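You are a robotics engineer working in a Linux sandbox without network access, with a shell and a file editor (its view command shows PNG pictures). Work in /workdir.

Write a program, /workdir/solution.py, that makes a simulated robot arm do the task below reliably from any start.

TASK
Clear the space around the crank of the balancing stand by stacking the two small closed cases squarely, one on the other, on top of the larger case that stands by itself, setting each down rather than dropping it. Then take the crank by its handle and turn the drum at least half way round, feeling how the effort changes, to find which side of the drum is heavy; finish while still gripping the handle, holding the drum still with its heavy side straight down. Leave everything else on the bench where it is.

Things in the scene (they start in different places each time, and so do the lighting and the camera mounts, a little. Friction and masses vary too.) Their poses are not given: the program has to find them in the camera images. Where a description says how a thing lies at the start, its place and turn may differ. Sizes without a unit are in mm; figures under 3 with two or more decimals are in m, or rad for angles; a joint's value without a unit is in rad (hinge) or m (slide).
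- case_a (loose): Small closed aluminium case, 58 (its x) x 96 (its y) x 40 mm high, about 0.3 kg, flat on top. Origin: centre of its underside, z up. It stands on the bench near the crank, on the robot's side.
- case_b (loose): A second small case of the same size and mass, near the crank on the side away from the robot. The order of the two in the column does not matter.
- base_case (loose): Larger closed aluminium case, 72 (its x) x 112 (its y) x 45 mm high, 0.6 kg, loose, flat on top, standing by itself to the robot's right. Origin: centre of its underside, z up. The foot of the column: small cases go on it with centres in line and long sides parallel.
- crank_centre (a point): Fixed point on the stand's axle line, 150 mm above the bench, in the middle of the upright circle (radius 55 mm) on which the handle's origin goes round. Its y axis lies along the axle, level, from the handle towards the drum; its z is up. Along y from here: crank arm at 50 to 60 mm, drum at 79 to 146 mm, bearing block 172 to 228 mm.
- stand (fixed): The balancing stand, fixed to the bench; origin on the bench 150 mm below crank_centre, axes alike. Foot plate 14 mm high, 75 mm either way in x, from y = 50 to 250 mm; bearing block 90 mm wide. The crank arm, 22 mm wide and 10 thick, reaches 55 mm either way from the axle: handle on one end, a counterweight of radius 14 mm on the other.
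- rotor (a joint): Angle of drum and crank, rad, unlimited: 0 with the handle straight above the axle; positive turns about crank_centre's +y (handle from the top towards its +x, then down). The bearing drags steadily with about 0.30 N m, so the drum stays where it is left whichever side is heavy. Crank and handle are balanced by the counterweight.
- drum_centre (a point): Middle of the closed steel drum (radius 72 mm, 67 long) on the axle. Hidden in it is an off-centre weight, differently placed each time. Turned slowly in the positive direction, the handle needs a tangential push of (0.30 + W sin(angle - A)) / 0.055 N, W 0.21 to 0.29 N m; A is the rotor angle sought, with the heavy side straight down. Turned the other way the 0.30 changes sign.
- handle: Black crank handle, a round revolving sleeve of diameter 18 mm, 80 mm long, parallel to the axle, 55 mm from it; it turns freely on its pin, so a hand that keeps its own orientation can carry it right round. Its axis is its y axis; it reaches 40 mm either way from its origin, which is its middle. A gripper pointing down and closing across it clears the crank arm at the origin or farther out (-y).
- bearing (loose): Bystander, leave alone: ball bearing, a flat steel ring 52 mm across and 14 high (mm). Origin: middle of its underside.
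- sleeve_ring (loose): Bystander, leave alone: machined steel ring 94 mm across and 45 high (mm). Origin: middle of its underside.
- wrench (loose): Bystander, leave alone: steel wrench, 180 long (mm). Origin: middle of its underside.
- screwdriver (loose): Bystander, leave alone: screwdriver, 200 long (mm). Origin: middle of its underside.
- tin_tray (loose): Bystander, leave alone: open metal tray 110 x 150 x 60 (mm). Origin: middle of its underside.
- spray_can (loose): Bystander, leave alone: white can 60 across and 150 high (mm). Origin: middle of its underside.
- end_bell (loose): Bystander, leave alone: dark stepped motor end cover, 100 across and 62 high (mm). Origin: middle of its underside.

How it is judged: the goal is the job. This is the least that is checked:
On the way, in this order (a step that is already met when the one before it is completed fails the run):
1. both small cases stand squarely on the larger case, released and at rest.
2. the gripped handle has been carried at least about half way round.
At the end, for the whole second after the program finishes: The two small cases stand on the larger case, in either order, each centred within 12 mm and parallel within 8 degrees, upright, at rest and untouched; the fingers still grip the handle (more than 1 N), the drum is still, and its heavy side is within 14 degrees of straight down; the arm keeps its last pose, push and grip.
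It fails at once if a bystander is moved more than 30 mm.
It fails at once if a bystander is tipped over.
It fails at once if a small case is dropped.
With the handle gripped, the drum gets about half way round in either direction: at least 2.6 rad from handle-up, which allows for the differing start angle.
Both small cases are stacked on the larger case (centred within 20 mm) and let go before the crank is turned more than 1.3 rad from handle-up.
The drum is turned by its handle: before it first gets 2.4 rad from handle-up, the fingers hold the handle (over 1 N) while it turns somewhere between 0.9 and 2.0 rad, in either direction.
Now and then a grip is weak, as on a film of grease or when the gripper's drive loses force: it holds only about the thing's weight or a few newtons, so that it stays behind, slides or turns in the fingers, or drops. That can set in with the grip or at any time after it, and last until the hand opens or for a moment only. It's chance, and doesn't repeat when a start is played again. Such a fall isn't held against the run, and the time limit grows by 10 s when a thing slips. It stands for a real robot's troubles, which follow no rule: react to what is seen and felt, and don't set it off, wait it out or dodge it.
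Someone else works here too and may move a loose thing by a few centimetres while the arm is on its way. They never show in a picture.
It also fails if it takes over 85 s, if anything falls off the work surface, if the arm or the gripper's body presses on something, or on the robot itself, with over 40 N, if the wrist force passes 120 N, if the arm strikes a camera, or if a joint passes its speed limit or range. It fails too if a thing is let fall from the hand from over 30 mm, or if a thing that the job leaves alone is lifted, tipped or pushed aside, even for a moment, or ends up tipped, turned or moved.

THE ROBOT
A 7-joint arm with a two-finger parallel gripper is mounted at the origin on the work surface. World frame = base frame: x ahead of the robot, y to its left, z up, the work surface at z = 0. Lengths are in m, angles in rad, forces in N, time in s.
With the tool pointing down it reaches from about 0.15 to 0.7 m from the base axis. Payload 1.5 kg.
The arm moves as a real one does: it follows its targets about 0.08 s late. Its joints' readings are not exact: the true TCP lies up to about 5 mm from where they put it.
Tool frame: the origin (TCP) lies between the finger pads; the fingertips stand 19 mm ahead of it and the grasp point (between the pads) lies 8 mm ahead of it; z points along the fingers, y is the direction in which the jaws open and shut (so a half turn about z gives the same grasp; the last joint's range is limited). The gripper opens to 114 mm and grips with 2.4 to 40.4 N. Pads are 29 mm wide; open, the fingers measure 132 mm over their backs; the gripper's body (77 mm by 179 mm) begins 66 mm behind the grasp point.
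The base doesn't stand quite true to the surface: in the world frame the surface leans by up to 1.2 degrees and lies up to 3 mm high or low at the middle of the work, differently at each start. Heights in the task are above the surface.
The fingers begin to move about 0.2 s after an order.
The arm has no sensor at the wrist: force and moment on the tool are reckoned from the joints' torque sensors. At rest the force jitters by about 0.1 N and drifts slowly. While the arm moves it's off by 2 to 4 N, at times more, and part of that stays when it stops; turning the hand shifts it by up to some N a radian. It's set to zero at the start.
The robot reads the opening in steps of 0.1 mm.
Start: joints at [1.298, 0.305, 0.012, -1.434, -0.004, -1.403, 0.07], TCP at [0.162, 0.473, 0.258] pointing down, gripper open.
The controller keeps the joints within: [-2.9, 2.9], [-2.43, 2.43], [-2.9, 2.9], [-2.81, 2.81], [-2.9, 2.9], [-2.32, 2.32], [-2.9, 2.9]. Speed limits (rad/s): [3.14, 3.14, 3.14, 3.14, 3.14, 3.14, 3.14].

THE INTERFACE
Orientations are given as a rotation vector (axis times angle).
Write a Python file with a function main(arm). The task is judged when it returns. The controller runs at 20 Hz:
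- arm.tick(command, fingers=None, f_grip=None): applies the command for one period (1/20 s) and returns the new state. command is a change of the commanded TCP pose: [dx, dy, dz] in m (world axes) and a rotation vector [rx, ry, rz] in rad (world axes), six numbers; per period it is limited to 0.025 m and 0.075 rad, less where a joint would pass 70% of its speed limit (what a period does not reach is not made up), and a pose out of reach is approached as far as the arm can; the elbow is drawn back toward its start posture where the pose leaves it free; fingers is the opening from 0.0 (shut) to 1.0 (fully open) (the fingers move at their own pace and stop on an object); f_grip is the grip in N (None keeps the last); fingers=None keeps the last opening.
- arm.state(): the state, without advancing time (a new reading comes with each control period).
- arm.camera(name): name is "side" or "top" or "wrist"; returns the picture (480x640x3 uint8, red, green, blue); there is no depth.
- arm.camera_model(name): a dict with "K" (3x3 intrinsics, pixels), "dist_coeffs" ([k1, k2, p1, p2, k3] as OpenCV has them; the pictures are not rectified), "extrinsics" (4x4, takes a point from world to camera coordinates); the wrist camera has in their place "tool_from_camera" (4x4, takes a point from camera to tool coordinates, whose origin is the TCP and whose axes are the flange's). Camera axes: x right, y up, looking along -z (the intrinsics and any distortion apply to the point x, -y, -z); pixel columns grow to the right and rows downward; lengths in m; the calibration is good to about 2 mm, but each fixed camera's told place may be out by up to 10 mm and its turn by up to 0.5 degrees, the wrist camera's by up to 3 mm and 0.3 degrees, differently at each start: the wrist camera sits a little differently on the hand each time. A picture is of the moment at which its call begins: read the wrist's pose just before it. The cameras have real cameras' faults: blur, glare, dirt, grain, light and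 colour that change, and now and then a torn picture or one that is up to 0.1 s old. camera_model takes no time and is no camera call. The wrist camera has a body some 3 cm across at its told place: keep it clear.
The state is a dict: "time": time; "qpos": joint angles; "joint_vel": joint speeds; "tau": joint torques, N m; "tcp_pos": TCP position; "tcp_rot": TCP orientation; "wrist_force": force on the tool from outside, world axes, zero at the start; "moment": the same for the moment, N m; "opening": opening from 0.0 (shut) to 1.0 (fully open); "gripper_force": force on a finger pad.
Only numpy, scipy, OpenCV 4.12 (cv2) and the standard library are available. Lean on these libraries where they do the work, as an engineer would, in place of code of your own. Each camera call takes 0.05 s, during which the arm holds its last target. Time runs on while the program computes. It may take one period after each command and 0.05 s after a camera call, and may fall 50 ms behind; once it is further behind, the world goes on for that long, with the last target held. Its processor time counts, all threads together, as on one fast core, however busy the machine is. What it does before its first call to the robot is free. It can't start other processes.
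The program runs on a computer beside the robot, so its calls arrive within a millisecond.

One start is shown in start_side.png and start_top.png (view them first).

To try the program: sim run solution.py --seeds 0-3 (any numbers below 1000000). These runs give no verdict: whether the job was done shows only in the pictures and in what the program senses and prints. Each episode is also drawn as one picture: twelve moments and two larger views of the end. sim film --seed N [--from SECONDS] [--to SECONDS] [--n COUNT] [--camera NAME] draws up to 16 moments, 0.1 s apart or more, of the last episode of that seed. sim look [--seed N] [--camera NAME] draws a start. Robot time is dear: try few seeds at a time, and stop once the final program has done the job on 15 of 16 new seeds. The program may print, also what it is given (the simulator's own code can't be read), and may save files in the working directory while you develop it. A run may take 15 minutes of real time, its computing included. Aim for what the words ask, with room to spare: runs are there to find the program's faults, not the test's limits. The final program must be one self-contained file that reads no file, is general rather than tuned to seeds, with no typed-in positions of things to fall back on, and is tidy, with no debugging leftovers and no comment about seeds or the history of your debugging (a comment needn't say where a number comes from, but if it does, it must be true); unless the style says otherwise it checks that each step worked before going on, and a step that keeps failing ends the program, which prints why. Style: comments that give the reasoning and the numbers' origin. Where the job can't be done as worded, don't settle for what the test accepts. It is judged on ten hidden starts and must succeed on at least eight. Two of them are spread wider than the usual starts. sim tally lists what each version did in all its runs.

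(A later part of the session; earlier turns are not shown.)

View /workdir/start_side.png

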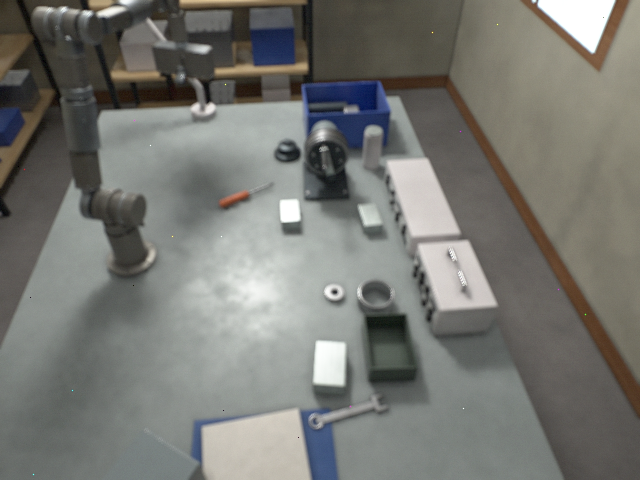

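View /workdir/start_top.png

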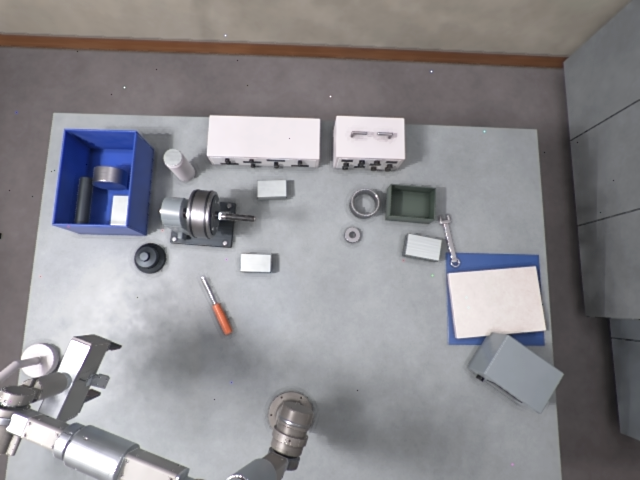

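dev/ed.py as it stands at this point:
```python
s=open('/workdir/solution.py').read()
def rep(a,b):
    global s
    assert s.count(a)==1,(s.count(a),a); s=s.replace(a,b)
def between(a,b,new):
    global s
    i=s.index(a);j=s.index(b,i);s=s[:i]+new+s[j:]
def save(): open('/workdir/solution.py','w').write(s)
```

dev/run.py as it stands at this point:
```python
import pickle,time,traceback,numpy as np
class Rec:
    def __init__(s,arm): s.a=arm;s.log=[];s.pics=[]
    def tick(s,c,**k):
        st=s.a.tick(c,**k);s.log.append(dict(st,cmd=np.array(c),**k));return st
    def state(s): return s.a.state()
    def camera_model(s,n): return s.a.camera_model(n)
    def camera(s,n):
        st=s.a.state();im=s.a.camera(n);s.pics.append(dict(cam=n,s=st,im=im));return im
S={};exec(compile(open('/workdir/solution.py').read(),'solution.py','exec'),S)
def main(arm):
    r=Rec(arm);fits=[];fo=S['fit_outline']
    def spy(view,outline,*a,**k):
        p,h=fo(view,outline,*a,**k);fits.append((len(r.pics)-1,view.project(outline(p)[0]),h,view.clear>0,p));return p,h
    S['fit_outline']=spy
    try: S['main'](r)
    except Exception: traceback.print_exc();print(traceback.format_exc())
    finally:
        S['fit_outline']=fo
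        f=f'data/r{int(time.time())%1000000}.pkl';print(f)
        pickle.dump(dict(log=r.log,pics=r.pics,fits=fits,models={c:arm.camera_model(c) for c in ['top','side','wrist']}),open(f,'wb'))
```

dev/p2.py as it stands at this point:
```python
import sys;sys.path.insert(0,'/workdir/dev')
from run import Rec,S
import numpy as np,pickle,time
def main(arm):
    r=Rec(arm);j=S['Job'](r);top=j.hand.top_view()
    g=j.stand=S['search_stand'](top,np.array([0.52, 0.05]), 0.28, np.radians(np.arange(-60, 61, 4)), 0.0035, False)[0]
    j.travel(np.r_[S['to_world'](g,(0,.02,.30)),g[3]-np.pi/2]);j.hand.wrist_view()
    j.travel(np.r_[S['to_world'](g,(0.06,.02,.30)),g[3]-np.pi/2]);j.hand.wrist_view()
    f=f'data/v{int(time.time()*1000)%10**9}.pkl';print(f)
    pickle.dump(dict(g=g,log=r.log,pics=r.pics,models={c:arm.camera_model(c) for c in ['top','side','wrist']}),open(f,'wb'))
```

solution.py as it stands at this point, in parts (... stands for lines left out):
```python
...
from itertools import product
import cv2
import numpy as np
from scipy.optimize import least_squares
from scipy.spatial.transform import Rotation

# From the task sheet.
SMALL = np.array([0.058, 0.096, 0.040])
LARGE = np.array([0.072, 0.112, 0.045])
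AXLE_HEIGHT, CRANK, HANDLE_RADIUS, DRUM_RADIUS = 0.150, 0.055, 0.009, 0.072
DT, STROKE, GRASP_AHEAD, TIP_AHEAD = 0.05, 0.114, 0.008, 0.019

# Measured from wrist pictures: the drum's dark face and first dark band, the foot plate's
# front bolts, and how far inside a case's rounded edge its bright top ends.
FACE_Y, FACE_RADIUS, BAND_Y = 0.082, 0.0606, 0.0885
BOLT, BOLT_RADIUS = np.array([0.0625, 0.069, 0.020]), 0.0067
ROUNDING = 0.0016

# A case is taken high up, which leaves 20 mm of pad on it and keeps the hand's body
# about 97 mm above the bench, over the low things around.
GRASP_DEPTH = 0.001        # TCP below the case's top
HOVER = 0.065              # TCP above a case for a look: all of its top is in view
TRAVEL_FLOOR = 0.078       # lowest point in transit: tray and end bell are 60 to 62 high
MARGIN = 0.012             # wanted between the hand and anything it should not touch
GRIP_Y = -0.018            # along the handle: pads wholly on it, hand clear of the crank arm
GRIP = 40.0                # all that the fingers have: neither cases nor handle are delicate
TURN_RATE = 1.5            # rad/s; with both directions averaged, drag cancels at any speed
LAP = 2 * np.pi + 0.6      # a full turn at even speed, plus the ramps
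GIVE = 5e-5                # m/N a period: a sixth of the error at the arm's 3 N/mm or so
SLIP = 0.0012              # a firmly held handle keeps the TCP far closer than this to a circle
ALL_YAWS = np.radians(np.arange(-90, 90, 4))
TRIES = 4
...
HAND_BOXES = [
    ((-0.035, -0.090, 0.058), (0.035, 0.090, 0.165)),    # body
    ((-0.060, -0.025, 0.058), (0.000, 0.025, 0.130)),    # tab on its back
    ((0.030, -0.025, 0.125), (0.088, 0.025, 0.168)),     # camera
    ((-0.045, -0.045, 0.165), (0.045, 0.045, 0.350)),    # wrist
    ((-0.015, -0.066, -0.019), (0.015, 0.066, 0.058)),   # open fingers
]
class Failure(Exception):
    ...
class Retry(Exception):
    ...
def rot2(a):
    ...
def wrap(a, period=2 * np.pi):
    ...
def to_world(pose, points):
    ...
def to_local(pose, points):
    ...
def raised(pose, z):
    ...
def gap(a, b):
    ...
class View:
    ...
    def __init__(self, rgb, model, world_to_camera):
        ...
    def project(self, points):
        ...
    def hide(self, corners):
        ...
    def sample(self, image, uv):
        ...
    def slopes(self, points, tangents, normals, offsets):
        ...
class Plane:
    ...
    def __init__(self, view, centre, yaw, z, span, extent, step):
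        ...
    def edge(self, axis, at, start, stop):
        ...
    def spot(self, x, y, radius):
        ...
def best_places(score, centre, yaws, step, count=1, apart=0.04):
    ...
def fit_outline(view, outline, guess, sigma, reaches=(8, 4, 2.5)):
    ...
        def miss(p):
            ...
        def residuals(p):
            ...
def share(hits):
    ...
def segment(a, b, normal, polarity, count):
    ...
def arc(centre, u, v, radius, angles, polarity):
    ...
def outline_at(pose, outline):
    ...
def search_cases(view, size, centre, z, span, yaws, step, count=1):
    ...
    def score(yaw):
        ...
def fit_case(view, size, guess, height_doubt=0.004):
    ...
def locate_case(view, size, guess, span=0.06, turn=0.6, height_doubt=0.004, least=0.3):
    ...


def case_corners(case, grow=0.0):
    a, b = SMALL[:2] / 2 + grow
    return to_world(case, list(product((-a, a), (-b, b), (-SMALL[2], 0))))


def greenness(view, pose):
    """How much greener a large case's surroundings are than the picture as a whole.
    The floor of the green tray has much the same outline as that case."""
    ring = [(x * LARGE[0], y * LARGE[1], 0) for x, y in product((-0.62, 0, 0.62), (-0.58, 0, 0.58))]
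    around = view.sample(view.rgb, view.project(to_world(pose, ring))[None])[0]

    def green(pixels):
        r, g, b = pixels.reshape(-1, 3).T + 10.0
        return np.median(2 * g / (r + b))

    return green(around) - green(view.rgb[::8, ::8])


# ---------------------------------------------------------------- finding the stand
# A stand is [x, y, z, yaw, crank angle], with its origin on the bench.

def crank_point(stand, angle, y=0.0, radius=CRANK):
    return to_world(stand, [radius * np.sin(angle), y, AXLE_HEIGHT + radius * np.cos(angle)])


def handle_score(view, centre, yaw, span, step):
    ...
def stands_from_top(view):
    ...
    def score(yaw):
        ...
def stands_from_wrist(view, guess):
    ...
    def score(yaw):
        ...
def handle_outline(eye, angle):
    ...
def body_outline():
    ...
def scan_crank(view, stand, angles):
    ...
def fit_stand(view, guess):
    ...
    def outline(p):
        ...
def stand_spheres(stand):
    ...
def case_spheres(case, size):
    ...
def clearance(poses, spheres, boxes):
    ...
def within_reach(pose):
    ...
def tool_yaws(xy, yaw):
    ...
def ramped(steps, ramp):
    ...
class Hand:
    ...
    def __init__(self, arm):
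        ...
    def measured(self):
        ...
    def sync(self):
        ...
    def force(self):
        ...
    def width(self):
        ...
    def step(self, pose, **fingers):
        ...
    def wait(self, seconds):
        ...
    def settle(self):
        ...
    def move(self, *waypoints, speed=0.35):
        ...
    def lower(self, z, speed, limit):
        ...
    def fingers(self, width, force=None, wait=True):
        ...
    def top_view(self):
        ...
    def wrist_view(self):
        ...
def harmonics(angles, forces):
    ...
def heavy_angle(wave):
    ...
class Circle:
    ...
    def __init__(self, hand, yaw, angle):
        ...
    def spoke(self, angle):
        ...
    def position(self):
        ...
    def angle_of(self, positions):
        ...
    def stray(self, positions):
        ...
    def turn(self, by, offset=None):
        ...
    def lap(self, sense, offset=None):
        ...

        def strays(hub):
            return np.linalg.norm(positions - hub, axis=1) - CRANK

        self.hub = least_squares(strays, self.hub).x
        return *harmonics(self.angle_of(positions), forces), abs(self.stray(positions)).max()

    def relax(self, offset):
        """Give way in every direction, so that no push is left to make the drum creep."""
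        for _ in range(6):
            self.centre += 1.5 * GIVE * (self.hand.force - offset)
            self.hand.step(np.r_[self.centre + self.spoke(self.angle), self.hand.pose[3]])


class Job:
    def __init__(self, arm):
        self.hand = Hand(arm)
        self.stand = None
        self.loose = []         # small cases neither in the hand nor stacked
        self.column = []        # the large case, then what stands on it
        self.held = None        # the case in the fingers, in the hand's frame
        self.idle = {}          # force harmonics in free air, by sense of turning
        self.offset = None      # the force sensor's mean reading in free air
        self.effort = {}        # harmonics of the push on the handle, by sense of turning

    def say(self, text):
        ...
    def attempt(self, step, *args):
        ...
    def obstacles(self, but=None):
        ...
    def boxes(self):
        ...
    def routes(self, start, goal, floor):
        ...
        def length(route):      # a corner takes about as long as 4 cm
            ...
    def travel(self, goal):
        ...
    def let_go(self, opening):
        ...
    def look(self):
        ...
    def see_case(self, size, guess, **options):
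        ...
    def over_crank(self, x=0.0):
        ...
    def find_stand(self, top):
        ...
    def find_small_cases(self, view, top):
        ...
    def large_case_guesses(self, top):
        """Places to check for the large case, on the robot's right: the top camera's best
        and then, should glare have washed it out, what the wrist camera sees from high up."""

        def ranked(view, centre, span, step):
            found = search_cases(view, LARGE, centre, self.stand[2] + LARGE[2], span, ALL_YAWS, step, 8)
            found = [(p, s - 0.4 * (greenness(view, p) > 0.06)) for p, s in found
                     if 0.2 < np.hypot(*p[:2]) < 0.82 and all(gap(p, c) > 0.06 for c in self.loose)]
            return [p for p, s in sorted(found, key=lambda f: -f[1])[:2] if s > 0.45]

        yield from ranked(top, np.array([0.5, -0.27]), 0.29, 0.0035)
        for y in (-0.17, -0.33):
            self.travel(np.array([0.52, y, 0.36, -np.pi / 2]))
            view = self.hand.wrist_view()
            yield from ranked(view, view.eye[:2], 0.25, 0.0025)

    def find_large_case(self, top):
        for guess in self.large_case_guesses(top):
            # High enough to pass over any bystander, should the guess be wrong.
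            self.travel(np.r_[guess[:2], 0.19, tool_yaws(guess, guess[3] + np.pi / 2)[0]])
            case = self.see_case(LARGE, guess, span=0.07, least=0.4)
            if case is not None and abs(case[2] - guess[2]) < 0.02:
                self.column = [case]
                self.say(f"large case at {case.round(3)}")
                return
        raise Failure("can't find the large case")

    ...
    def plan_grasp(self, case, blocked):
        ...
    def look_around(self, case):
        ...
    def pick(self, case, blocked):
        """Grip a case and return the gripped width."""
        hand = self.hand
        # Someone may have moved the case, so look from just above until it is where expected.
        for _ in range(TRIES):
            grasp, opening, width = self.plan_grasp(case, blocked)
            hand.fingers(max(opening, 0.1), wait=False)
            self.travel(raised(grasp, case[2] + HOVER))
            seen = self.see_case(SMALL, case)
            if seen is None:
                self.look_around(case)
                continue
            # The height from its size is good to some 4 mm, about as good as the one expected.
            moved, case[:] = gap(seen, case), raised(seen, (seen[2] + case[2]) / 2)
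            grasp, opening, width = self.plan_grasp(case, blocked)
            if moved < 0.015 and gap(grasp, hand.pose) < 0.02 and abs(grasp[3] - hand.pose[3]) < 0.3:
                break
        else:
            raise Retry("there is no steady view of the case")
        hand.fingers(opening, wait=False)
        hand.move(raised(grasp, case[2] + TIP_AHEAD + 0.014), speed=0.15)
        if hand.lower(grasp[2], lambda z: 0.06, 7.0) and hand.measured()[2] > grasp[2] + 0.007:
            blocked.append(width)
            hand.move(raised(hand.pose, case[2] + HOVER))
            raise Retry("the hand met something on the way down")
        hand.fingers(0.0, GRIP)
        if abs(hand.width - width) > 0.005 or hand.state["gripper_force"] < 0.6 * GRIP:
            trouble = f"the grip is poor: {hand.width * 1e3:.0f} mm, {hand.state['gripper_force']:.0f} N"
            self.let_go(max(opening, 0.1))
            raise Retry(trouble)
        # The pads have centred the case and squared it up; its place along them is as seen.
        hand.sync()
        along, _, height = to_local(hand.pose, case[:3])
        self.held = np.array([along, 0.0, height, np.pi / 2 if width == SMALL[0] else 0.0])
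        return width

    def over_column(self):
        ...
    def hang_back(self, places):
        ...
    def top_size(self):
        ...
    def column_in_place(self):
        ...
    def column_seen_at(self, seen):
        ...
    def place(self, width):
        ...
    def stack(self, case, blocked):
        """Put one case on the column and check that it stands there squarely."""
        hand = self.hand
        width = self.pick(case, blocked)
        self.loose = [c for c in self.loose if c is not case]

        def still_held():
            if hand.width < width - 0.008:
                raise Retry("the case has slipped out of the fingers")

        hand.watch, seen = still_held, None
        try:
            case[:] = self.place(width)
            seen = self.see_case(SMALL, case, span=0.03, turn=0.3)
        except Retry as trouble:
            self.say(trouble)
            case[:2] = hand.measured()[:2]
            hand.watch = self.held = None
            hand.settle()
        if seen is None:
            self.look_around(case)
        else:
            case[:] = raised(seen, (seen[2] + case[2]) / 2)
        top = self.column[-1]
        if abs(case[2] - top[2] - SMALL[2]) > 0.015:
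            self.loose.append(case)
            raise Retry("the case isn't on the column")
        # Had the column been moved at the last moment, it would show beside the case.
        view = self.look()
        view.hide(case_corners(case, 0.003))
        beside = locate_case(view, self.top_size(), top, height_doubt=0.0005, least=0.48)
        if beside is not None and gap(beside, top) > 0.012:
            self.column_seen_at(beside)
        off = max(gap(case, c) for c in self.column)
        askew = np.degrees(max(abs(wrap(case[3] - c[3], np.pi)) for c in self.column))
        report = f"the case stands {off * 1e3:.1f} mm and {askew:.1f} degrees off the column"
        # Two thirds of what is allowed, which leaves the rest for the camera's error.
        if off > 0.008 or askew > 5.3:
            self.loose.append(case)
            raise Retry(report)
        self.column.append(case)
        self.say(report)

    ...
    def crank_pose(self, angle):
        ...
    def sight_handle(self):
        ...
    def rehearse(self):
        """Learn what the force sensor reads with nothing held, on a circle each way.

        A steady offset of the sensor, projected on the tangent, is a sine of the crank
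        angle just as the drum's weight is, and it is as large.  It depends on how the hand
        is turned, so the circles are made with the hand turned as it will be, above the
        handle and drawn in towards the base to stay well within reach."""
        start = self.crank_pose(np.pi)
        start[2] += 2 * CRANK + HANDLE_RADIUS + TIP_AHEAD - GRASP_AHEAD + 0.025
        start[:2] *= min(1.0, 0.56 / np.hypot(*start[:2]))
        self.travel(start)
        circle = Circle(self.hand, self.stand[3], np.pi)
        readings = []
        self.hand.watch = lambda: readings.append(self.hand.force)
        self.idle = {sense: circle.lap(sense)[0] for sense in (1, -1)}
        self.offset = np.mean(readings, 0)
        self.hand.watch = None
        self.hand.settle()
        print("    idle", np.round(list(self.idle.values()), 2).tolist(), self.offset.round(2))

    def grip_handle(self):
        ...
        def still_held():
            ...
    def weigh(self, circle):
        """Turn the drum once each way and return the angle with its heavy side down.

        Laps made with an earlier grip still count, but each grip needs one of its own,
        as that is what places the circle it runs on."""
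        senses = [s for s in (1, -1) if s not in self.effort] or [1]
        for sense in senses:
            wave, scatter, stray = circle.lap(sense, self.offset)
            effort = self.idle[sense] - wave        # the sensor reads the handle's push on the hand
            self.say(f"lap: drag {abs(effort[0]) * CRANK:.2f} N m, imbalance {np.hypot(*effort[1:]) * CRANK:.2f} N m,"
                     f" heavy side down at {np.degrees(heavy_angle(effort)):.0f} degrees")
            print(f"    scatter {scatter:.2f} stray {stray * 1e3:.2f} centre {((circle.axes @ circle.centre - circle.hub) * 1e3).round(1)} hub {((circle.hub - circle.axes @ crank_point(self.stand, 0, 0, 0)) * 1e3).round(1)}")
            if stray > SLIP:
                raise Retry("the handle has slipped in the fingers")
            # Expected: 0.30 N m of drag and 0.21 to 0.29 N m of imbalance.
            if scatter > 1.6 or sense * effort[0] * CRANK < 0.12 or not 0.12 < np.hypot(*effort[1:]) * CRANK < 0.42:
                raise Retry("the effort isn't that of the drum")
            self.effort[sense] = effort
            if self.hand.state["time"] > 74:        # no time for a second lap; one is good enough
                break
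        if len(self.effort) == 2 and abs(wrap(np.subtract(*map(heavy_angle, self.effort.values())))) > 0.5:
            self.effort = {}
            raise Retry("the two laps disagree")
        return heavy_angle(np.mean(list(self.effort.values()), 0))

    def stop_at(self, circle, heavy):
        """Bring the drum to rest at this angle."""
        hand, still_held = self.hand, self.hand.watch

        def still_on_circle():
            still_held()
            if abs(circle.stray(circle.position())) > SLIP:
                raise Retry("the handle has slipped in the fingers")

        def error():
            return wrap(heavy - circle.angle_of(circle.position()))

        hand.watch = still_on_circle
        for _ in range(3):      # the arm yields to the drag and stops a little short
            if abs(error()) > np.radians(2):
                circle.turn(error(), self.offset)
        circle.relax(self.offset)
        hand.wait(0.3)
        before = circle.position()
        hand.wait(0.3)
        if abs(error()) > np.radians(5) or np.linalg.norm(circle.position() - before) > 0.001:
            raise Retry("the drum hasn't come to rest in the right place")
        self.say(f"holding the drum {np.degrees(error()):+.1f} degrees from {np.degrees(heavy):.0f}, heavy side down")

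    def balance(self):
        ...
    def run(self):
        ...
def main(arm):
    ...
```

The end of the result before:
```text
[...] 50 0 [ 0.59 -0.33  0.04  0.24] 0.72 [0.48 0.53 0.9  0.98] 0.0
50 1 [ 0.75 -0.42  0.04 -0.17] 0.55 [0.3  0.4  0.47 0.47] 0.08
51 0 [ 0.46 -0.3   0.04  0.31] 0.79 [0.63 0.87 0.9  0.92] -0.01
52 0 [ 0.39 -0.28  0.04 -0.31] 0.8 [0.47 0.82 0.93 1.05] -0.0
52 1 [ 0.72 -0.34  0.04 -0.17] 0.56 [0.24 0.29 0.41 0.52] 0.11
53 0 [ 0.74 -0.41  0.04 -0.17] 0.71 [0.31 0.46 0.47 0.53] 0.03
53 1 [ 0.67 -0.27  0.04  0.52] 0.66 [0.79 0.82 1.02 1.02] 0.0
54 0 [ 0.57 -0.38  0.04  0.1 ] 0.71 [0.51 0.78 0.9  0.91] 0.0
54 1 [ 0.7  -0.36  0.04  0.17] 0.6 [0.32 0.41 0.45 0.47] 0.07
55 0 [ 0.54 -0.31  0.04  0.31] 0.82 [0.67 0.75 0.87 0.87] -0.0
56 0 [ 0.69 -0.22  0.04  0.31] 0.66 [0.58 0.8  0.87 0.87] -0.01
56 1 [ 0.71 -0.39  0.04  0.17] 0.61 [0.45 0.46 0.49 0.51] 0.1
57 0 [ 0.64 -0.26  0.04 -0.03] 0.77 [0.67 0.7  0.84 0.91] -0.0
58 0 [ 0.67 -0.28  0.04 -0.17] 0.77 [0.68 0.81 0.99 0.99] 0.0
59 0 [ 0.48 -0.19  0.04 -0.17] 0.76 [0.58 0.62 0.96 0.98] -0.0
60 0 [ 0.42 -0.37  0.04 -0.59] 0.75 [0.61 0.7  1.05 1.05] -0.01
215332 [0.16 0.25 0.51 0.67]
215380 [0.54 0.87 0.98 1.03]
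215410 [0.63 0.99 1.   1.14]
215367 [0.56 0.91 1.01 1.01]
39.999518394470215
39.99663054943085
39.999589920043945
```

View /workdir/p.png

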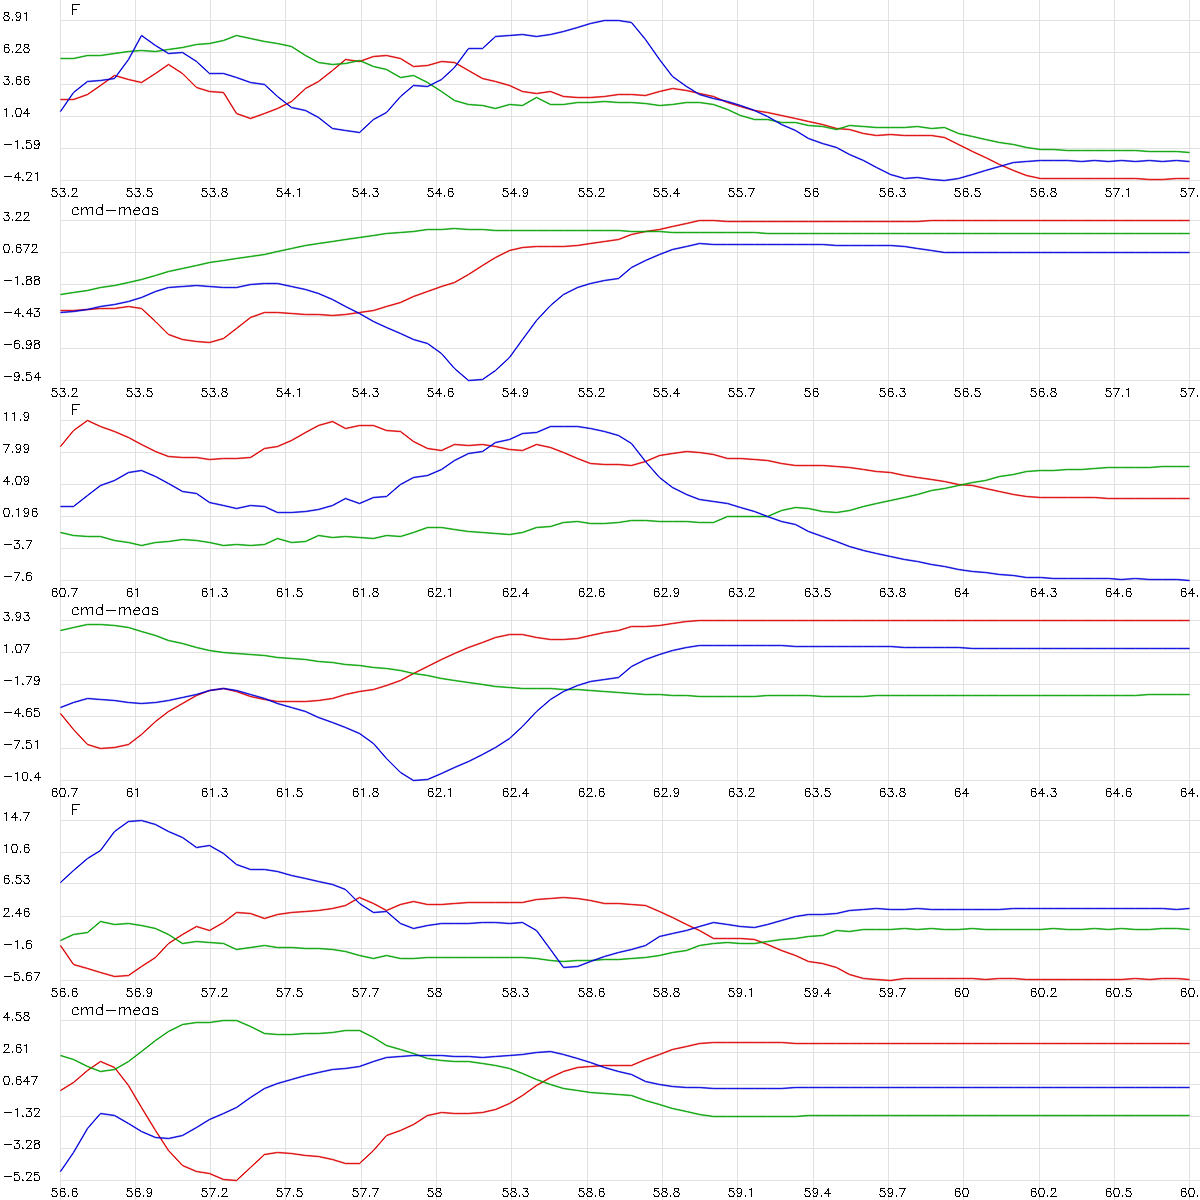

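```bash
cd /workdir/dev; python3 - <<'E'
from ed import *
between('def greenness(','# ---------------------------------------------------------------- finding the stand','''def walled_in(view, pose):
    """Whether a large case's outline has darkness close around it on three or four sides.

    The lit floor of the tray has much the same outline, but lies between dark walls.
    A case's shadow darkens two sides at most: in sample pictures its two brightest sides
    had 0.77 or more of the bench's brightness, the tray's 0.69 or less."""
    def brightness(points):
        uv = view.project(to_world(pose, points))[None]
        return np.median(view.sample(view.grey, uv))

    a, b, run = *LARGE[:2] / 2, np.linspace(-0.9, 0.9, 7)
    sides = [[(s * (a + out), t * b, 0) for t in run for out in (0.006, 0.012)] for s in (-1, 1)]
    sides += [[(t * a, s * (b + out), 0) for t in run for out in (0.006, 0.012)] for s in (-1, 1)]
    bench = brightness([(0.12 * np.cos(t), 0.12 * np.sin(t), 0) for t in np.arange(0, 6.28, 0.15)])
    return np.mean(sorted(map(brightness, sides))[2:]) < 0.72 * bench


''')
between("            found = [(p, s - 0.4","        yield from ranked(top","""            return [p for p, score in found
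                    if score > 0.42 and 0.2 < np.hypot(*p[:2]) < 0.8 and not walled_in(view, p)
                    and all(gap(p, c) > 0.06 for c in self.loose)][:2]

""")
rep("            if case is not None and abs(case[2] - guess[2]) < 0.02:","            if case is not None and abs(case[2] - guess[2]) < 0.02 and not walled_in(self.look(), case):")
between("\n    def relax(","\n\nclass Job","")
between("        circle.relax(self.offset)","        self.say(f\"holding","""        # With the target put where the hand is, no growing push is left to make the drum creep.
        hand.move(hand.measured())
        for _ in range(5):
            before = circle.position()
            hand.wait(0.4)
            creep = np.linalg.norm(circle.position() - before)
            if creep < 0.0002:
                break
        if abs(error()) > np.radians(5) or creep > 0.0005:
            raise Retry("the drum hasn't come to rest in the right place")
""")
rep("np.radians(2):\n                circle","np.radians(1.5):\n                circle")
rep("self.held = np.array([along, 0.0, height,","self.held = np.array([along, self.squint, height,")
rep("        self.idle = {}    ","        self.squint = 0.0       # how far to the side the camera sees what the pads have centred\n        self.idle = {}    ")
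rep("""            case[:] = raised(seen, (seen[2] + case[2]) / 2)
        top""","""            # The camera's mount may be 3 mm and 0.3 degrees out; allow for it next time.
            aside = to_local(raised(np.r_[case[:3], hand.pose[3]], 0), seen[:3])[1]
            self.squint += aside if abs(aside) < 0.007 else 0.0
            case[:] = raised(seen, (seen[2] + case[2]) / 2)
        top""")
rep("to_local(raised(np.r_[case[:3], hand.pose[3]], 0), seen[:3])[1]","((seen - case)[:2] @ rot2(hand.pose[3]))[1]")
rep("        self.idle = {sense: circle.lap(sense)[0] for sense in (1, -1)}","""        # The job takes 29 s more with a lap each way, 10 s less with one way only.
        senses = (1, -1) if self.hand.state["time"] < TIME_LIMIT - 32 else (1,)
        self.idle = {sense: circle.lap(sense)[0] for sense in senses}""")
rep("[s for s in (1, -1) if s not in self.effort]","[s for s in self.idle if s not in self.effort]")
rep("""> 74:        # no time for a second lap; one is good enough""","""> TIME_LIMIT - 12:    # no time for another lap""")
rep("DT, STROKE, GRASP_AHEAD, TIP_AHEAD = 0.05, 0.114, 0.008, 0.019\n","DT, STROKE, GRASP_AHEAD, TIP_AHEAD = 0.05, 0.114, 0.008, 0.019\nTIME_LIMIT = 85.0\n")
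rep("TRAVEL_FLOOR = 0.078 ","TRAVEL_FLOOR = 0.082 ")
save()
E
cd ..; cat > dev/inj.py <<'E'
# development only: weakens the grip from outside the program, to exercise its recovery code
import sys;sys.path.insert(0,'/workdir/dev')
import run,numpy as np,json
cfg=json.load(open('/workdir/dev/inj.json'))   # list of [nth grip, delay s, force N or -1 to open, hide reading]
class Inj(run.Rec):
    n=0;t0=None;weak=None
    def tick(s,c,**k):
        if k.get('fingers') is not None:
            s.weak=None;s.t0=None
            if k['fingers']==0: s.n+=1;s.t0=s.a.state()['time']
        t=s.a.state()['time']
        for e in cfg:
            if e[0]==s.n and s.t0 is not None and t>s.t0+e[1] and len(e)==4:
                e.append(1);s.weak=e;print('INJECT',e,round(t,1))
                if e[2]>0:k['f_grip']=e[2]
                else:k['fingers']=.55;s.back=t+.45
        if getattr(s,'back',1e9)<t: k['fingers']=0.;s.back=1e9
        st=dict(super().tick(c,**k))
        if s.weak and s.weak[3]: st['gripper_force']=40.
        return st
run.Rec=Inj
main=run.main
E
echo '[[1,1.9,-1,0],[4,3.0,2.4,1]]' > dev/inj.json; sim run dev/inj.py --seeds 15,53 | grep -v "^        case"
```

```text
seed 15: ran (69.0 s, 0.65 s of it while the program computed)
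  peaks (forces smoothed over 0.04 s; joint_speed as a share of its limit): {'wrist_N': 16.13, 'joint_speed': 0.41}
  printed:
        stand [ 0.5692  0.1376  0.0009  0.2348 -0.2602 -0.0129 -0.0059] support 0.97 0.94
      3.3 s  stand at [0.569 0.138 0.001], turned 0.23, crank at -0.26
      3.3 s  small case at [0.465 0.048 0.041 0.175]
      3.3 s  small case at [0.698 0.139 0.041 0.384]
      5.7 s  large case at [ 0.636 -0.261  0.041  0.146]
        grasp [ 0.46   0.047  0.04  -1.396] opening 0.092 room 0.012
        grasp [ 0.459  0.045  0.039 -1.405] opening 0.092 room 0.014
     10.1 s  the case has slipped out of the fingers
        candidate [0.453 0.045 0.039 0.181] 0.77 1.00
     11.7 s  stack: the case isn't on the column
        grasp [ 0.453  0.045  0.04  -1.389] opening 0.082 room 0.020
        grasp [ 0.452  0.043  0.039 -1.391] opening 0.082 room 0.021
        in place 0.62 0.62
     19.7 s  set down +1 mm from the expected height
     21.5 s  the case stands 1.1 mm and 0.2 degrees off the column
        grasp [ 0.698  0.139  0.04  -1.187] opening 0.082 room 0.037
        grasp [ 0.695  0.138  0.041 -1.158] opening 0.082 room 0.033
     25.8 s  the case has slipped out of the fingers
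        candidate [0.691 0.138 0.041 0.416] 0.72 1.00
     27.4 s  stack: the case isn't on the column
        grasp [ 0.691  0.138  0.04  -1.155] opening 0.082 room 0.029
        grasp [ 0.69   0.137  0.04  -1.152] opening 0.082 room 0.027
    INJECT [4, 3.0, 2.4, 1, 1] 33.5
        in place 0.61 0.61
     36.0 s  set down +0 mm from the expected height
     37.8 s  the case stands 3.0 mm and 0.3 degrees off the column
        handle [-0.0148  0.0548] r 0.0568 angle -0.264 was -0.260
        idle [[-1.28, -1.12, -1.64], [1.6, -1.13, -1.72]] [-1.13 -2.94  0.85]
     59.5 s  lap: drag 0.33 N m, imbalance 0.23 N m, heavy side down at -103 degrees
        scatter 0.71 stray 0.21 centre [ 3. -3.] hub [-3.3  6.9]
     64.6 s  lap: drag 0.31 N m, imbalance 0.19 N m, heavy side down at -108 degrees
        scatter 0.61 stray 0.06 centre [-3.9 -2.2] hub [-3.2  6.9]
     67.7 s  holding the drum +0.7 degrees from -105, heavy side down
    data/r215695.pkl
seed 53: ran (77.5 s, 1.25 s of it while the program computed)
  peaks (forces smoothed over 0.04 s; joint_speed as a share of its limit): {'wrist_N': 14.14, 'joint_speed': 0.44}
  printed:
        stand [ 0.5778  0.1126 -0.0021  0.1166  0.3337  0.0037  0.0124] support 1.00 0.96
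      3.3 s  stand at [ 0.578  0.113 -0.002], turned 0.12, crank at 0.33
      3.3 s  small case at [0.456 0.053 0.038 0.244]
      3.3 s  small case at [0.709 0.089 0.038 0.035]
      6.0 s  large case at [ 0.636 -0.274  0.045  0.514]
        grasp [ 0.714  0.089  0.037 -1.536] opening 0.092 room 0.015
        grasp [ 0.713  0.088  0.037 -1.542] opening 0.092 room 0.014
    INJECT [1, 1.9, -1, 0, 1] 11.5
     12.4 s  the case has slipped out of the fingers
        candidate [ 0.64  -0.273  0.104  0.51 ] 0.39 0.71
        candidate [ 0.719 -0.138  0.03  -0.666] 0.36 0.60
        candidate [ 0.631 -0.243  0.033 -1.06 ] 0.34 0.66
        candidate [ 0.746 -0.099  0.038  1.18 ] 0.34 0.62
        candidate [ 0.705 -0.389  0.038  1.36 ] 0.33 1.00
        candidate [ 0.721 -0.125  0.037 -0.396] 0.44 0.86
        candidate [ 0.644 -0.281  0.105  0.509] 0.36 0.71
        candidate [ 0.758 -0.086  0.038  0.321] 0.36 0.85
        candidate [ 0.659 -0.292  0.033 -1.071] 0.33 0.55
        candidate [ 0.631 -0.242  0.033 -1.063] 0.32 0.61
        candidate [ 0.705 -0.047  0.034  0.162] 0.61 1.00
     16.1 s  stack: the case isn't on the column
        grasp [ 0.705 -0.047  0.037 -1.409] opening 0.082 room 0.088
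        grasp [ 0.702 -0.048  0.037 -1.405] opening 0.082 room 0.086
        in place 0.65 0.65
     24.2 s  set down +0 mm from the expected height
     26.0 s  the case stands 3.8 mm and 0.3 degrees off the column
        grasp [ 0.456  0.053  0.037 -1.326] opening 0.082 room 0.044
        grasp [ 0.455  0.055  0.039 -1.346] opening 0.082 room 0.044
        in place 0.62 0.62
     34.3 s  set down -1 mm from the expected height
     36.0 s  the case stands 2.5 mm and 0.4 degrees off the column
        handle [0.018  0.0554] r 0.0582 angle 0.314 was 0.334
        idle [[-1.74, -1.47, 2.91], [1.43, -1.07, 2.86]] [ 3.41 -3.13  0.99]
    INJECT [4, 3.0, 2.4, 1, 1] 55.2
     56.7 s  balance: the grip is poor: 28 mm, 40 N
        handle [-0.009  -0.0515] r 0.0523 angle -2.968 was -2.873
     67.6 s  lap: drag 0.30 N m, imbalance 0.26 N m, heavy side down at 144 degrees
        scatter 0.58 stray 0.21 centre [-5.9 -2.7] hub [0.1 7.2]
     72.8 s  lap: drag 0.32 N m, imbalance 0.26 N m, heavy side down at 148 degrees
        scatter 0.40 stray 0.10 centre [2.5 2.7] hub [0.  7.2]
     76.1 s  holding the drum -1.0 degrees from 146, heavy side down
    data/r215684.pkl
seed 15 drawn, picture: /workdir/pics/film_22_15.png
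seed 53 drawn, picture: /workdir/pics/film_22_53.png
2 run
```

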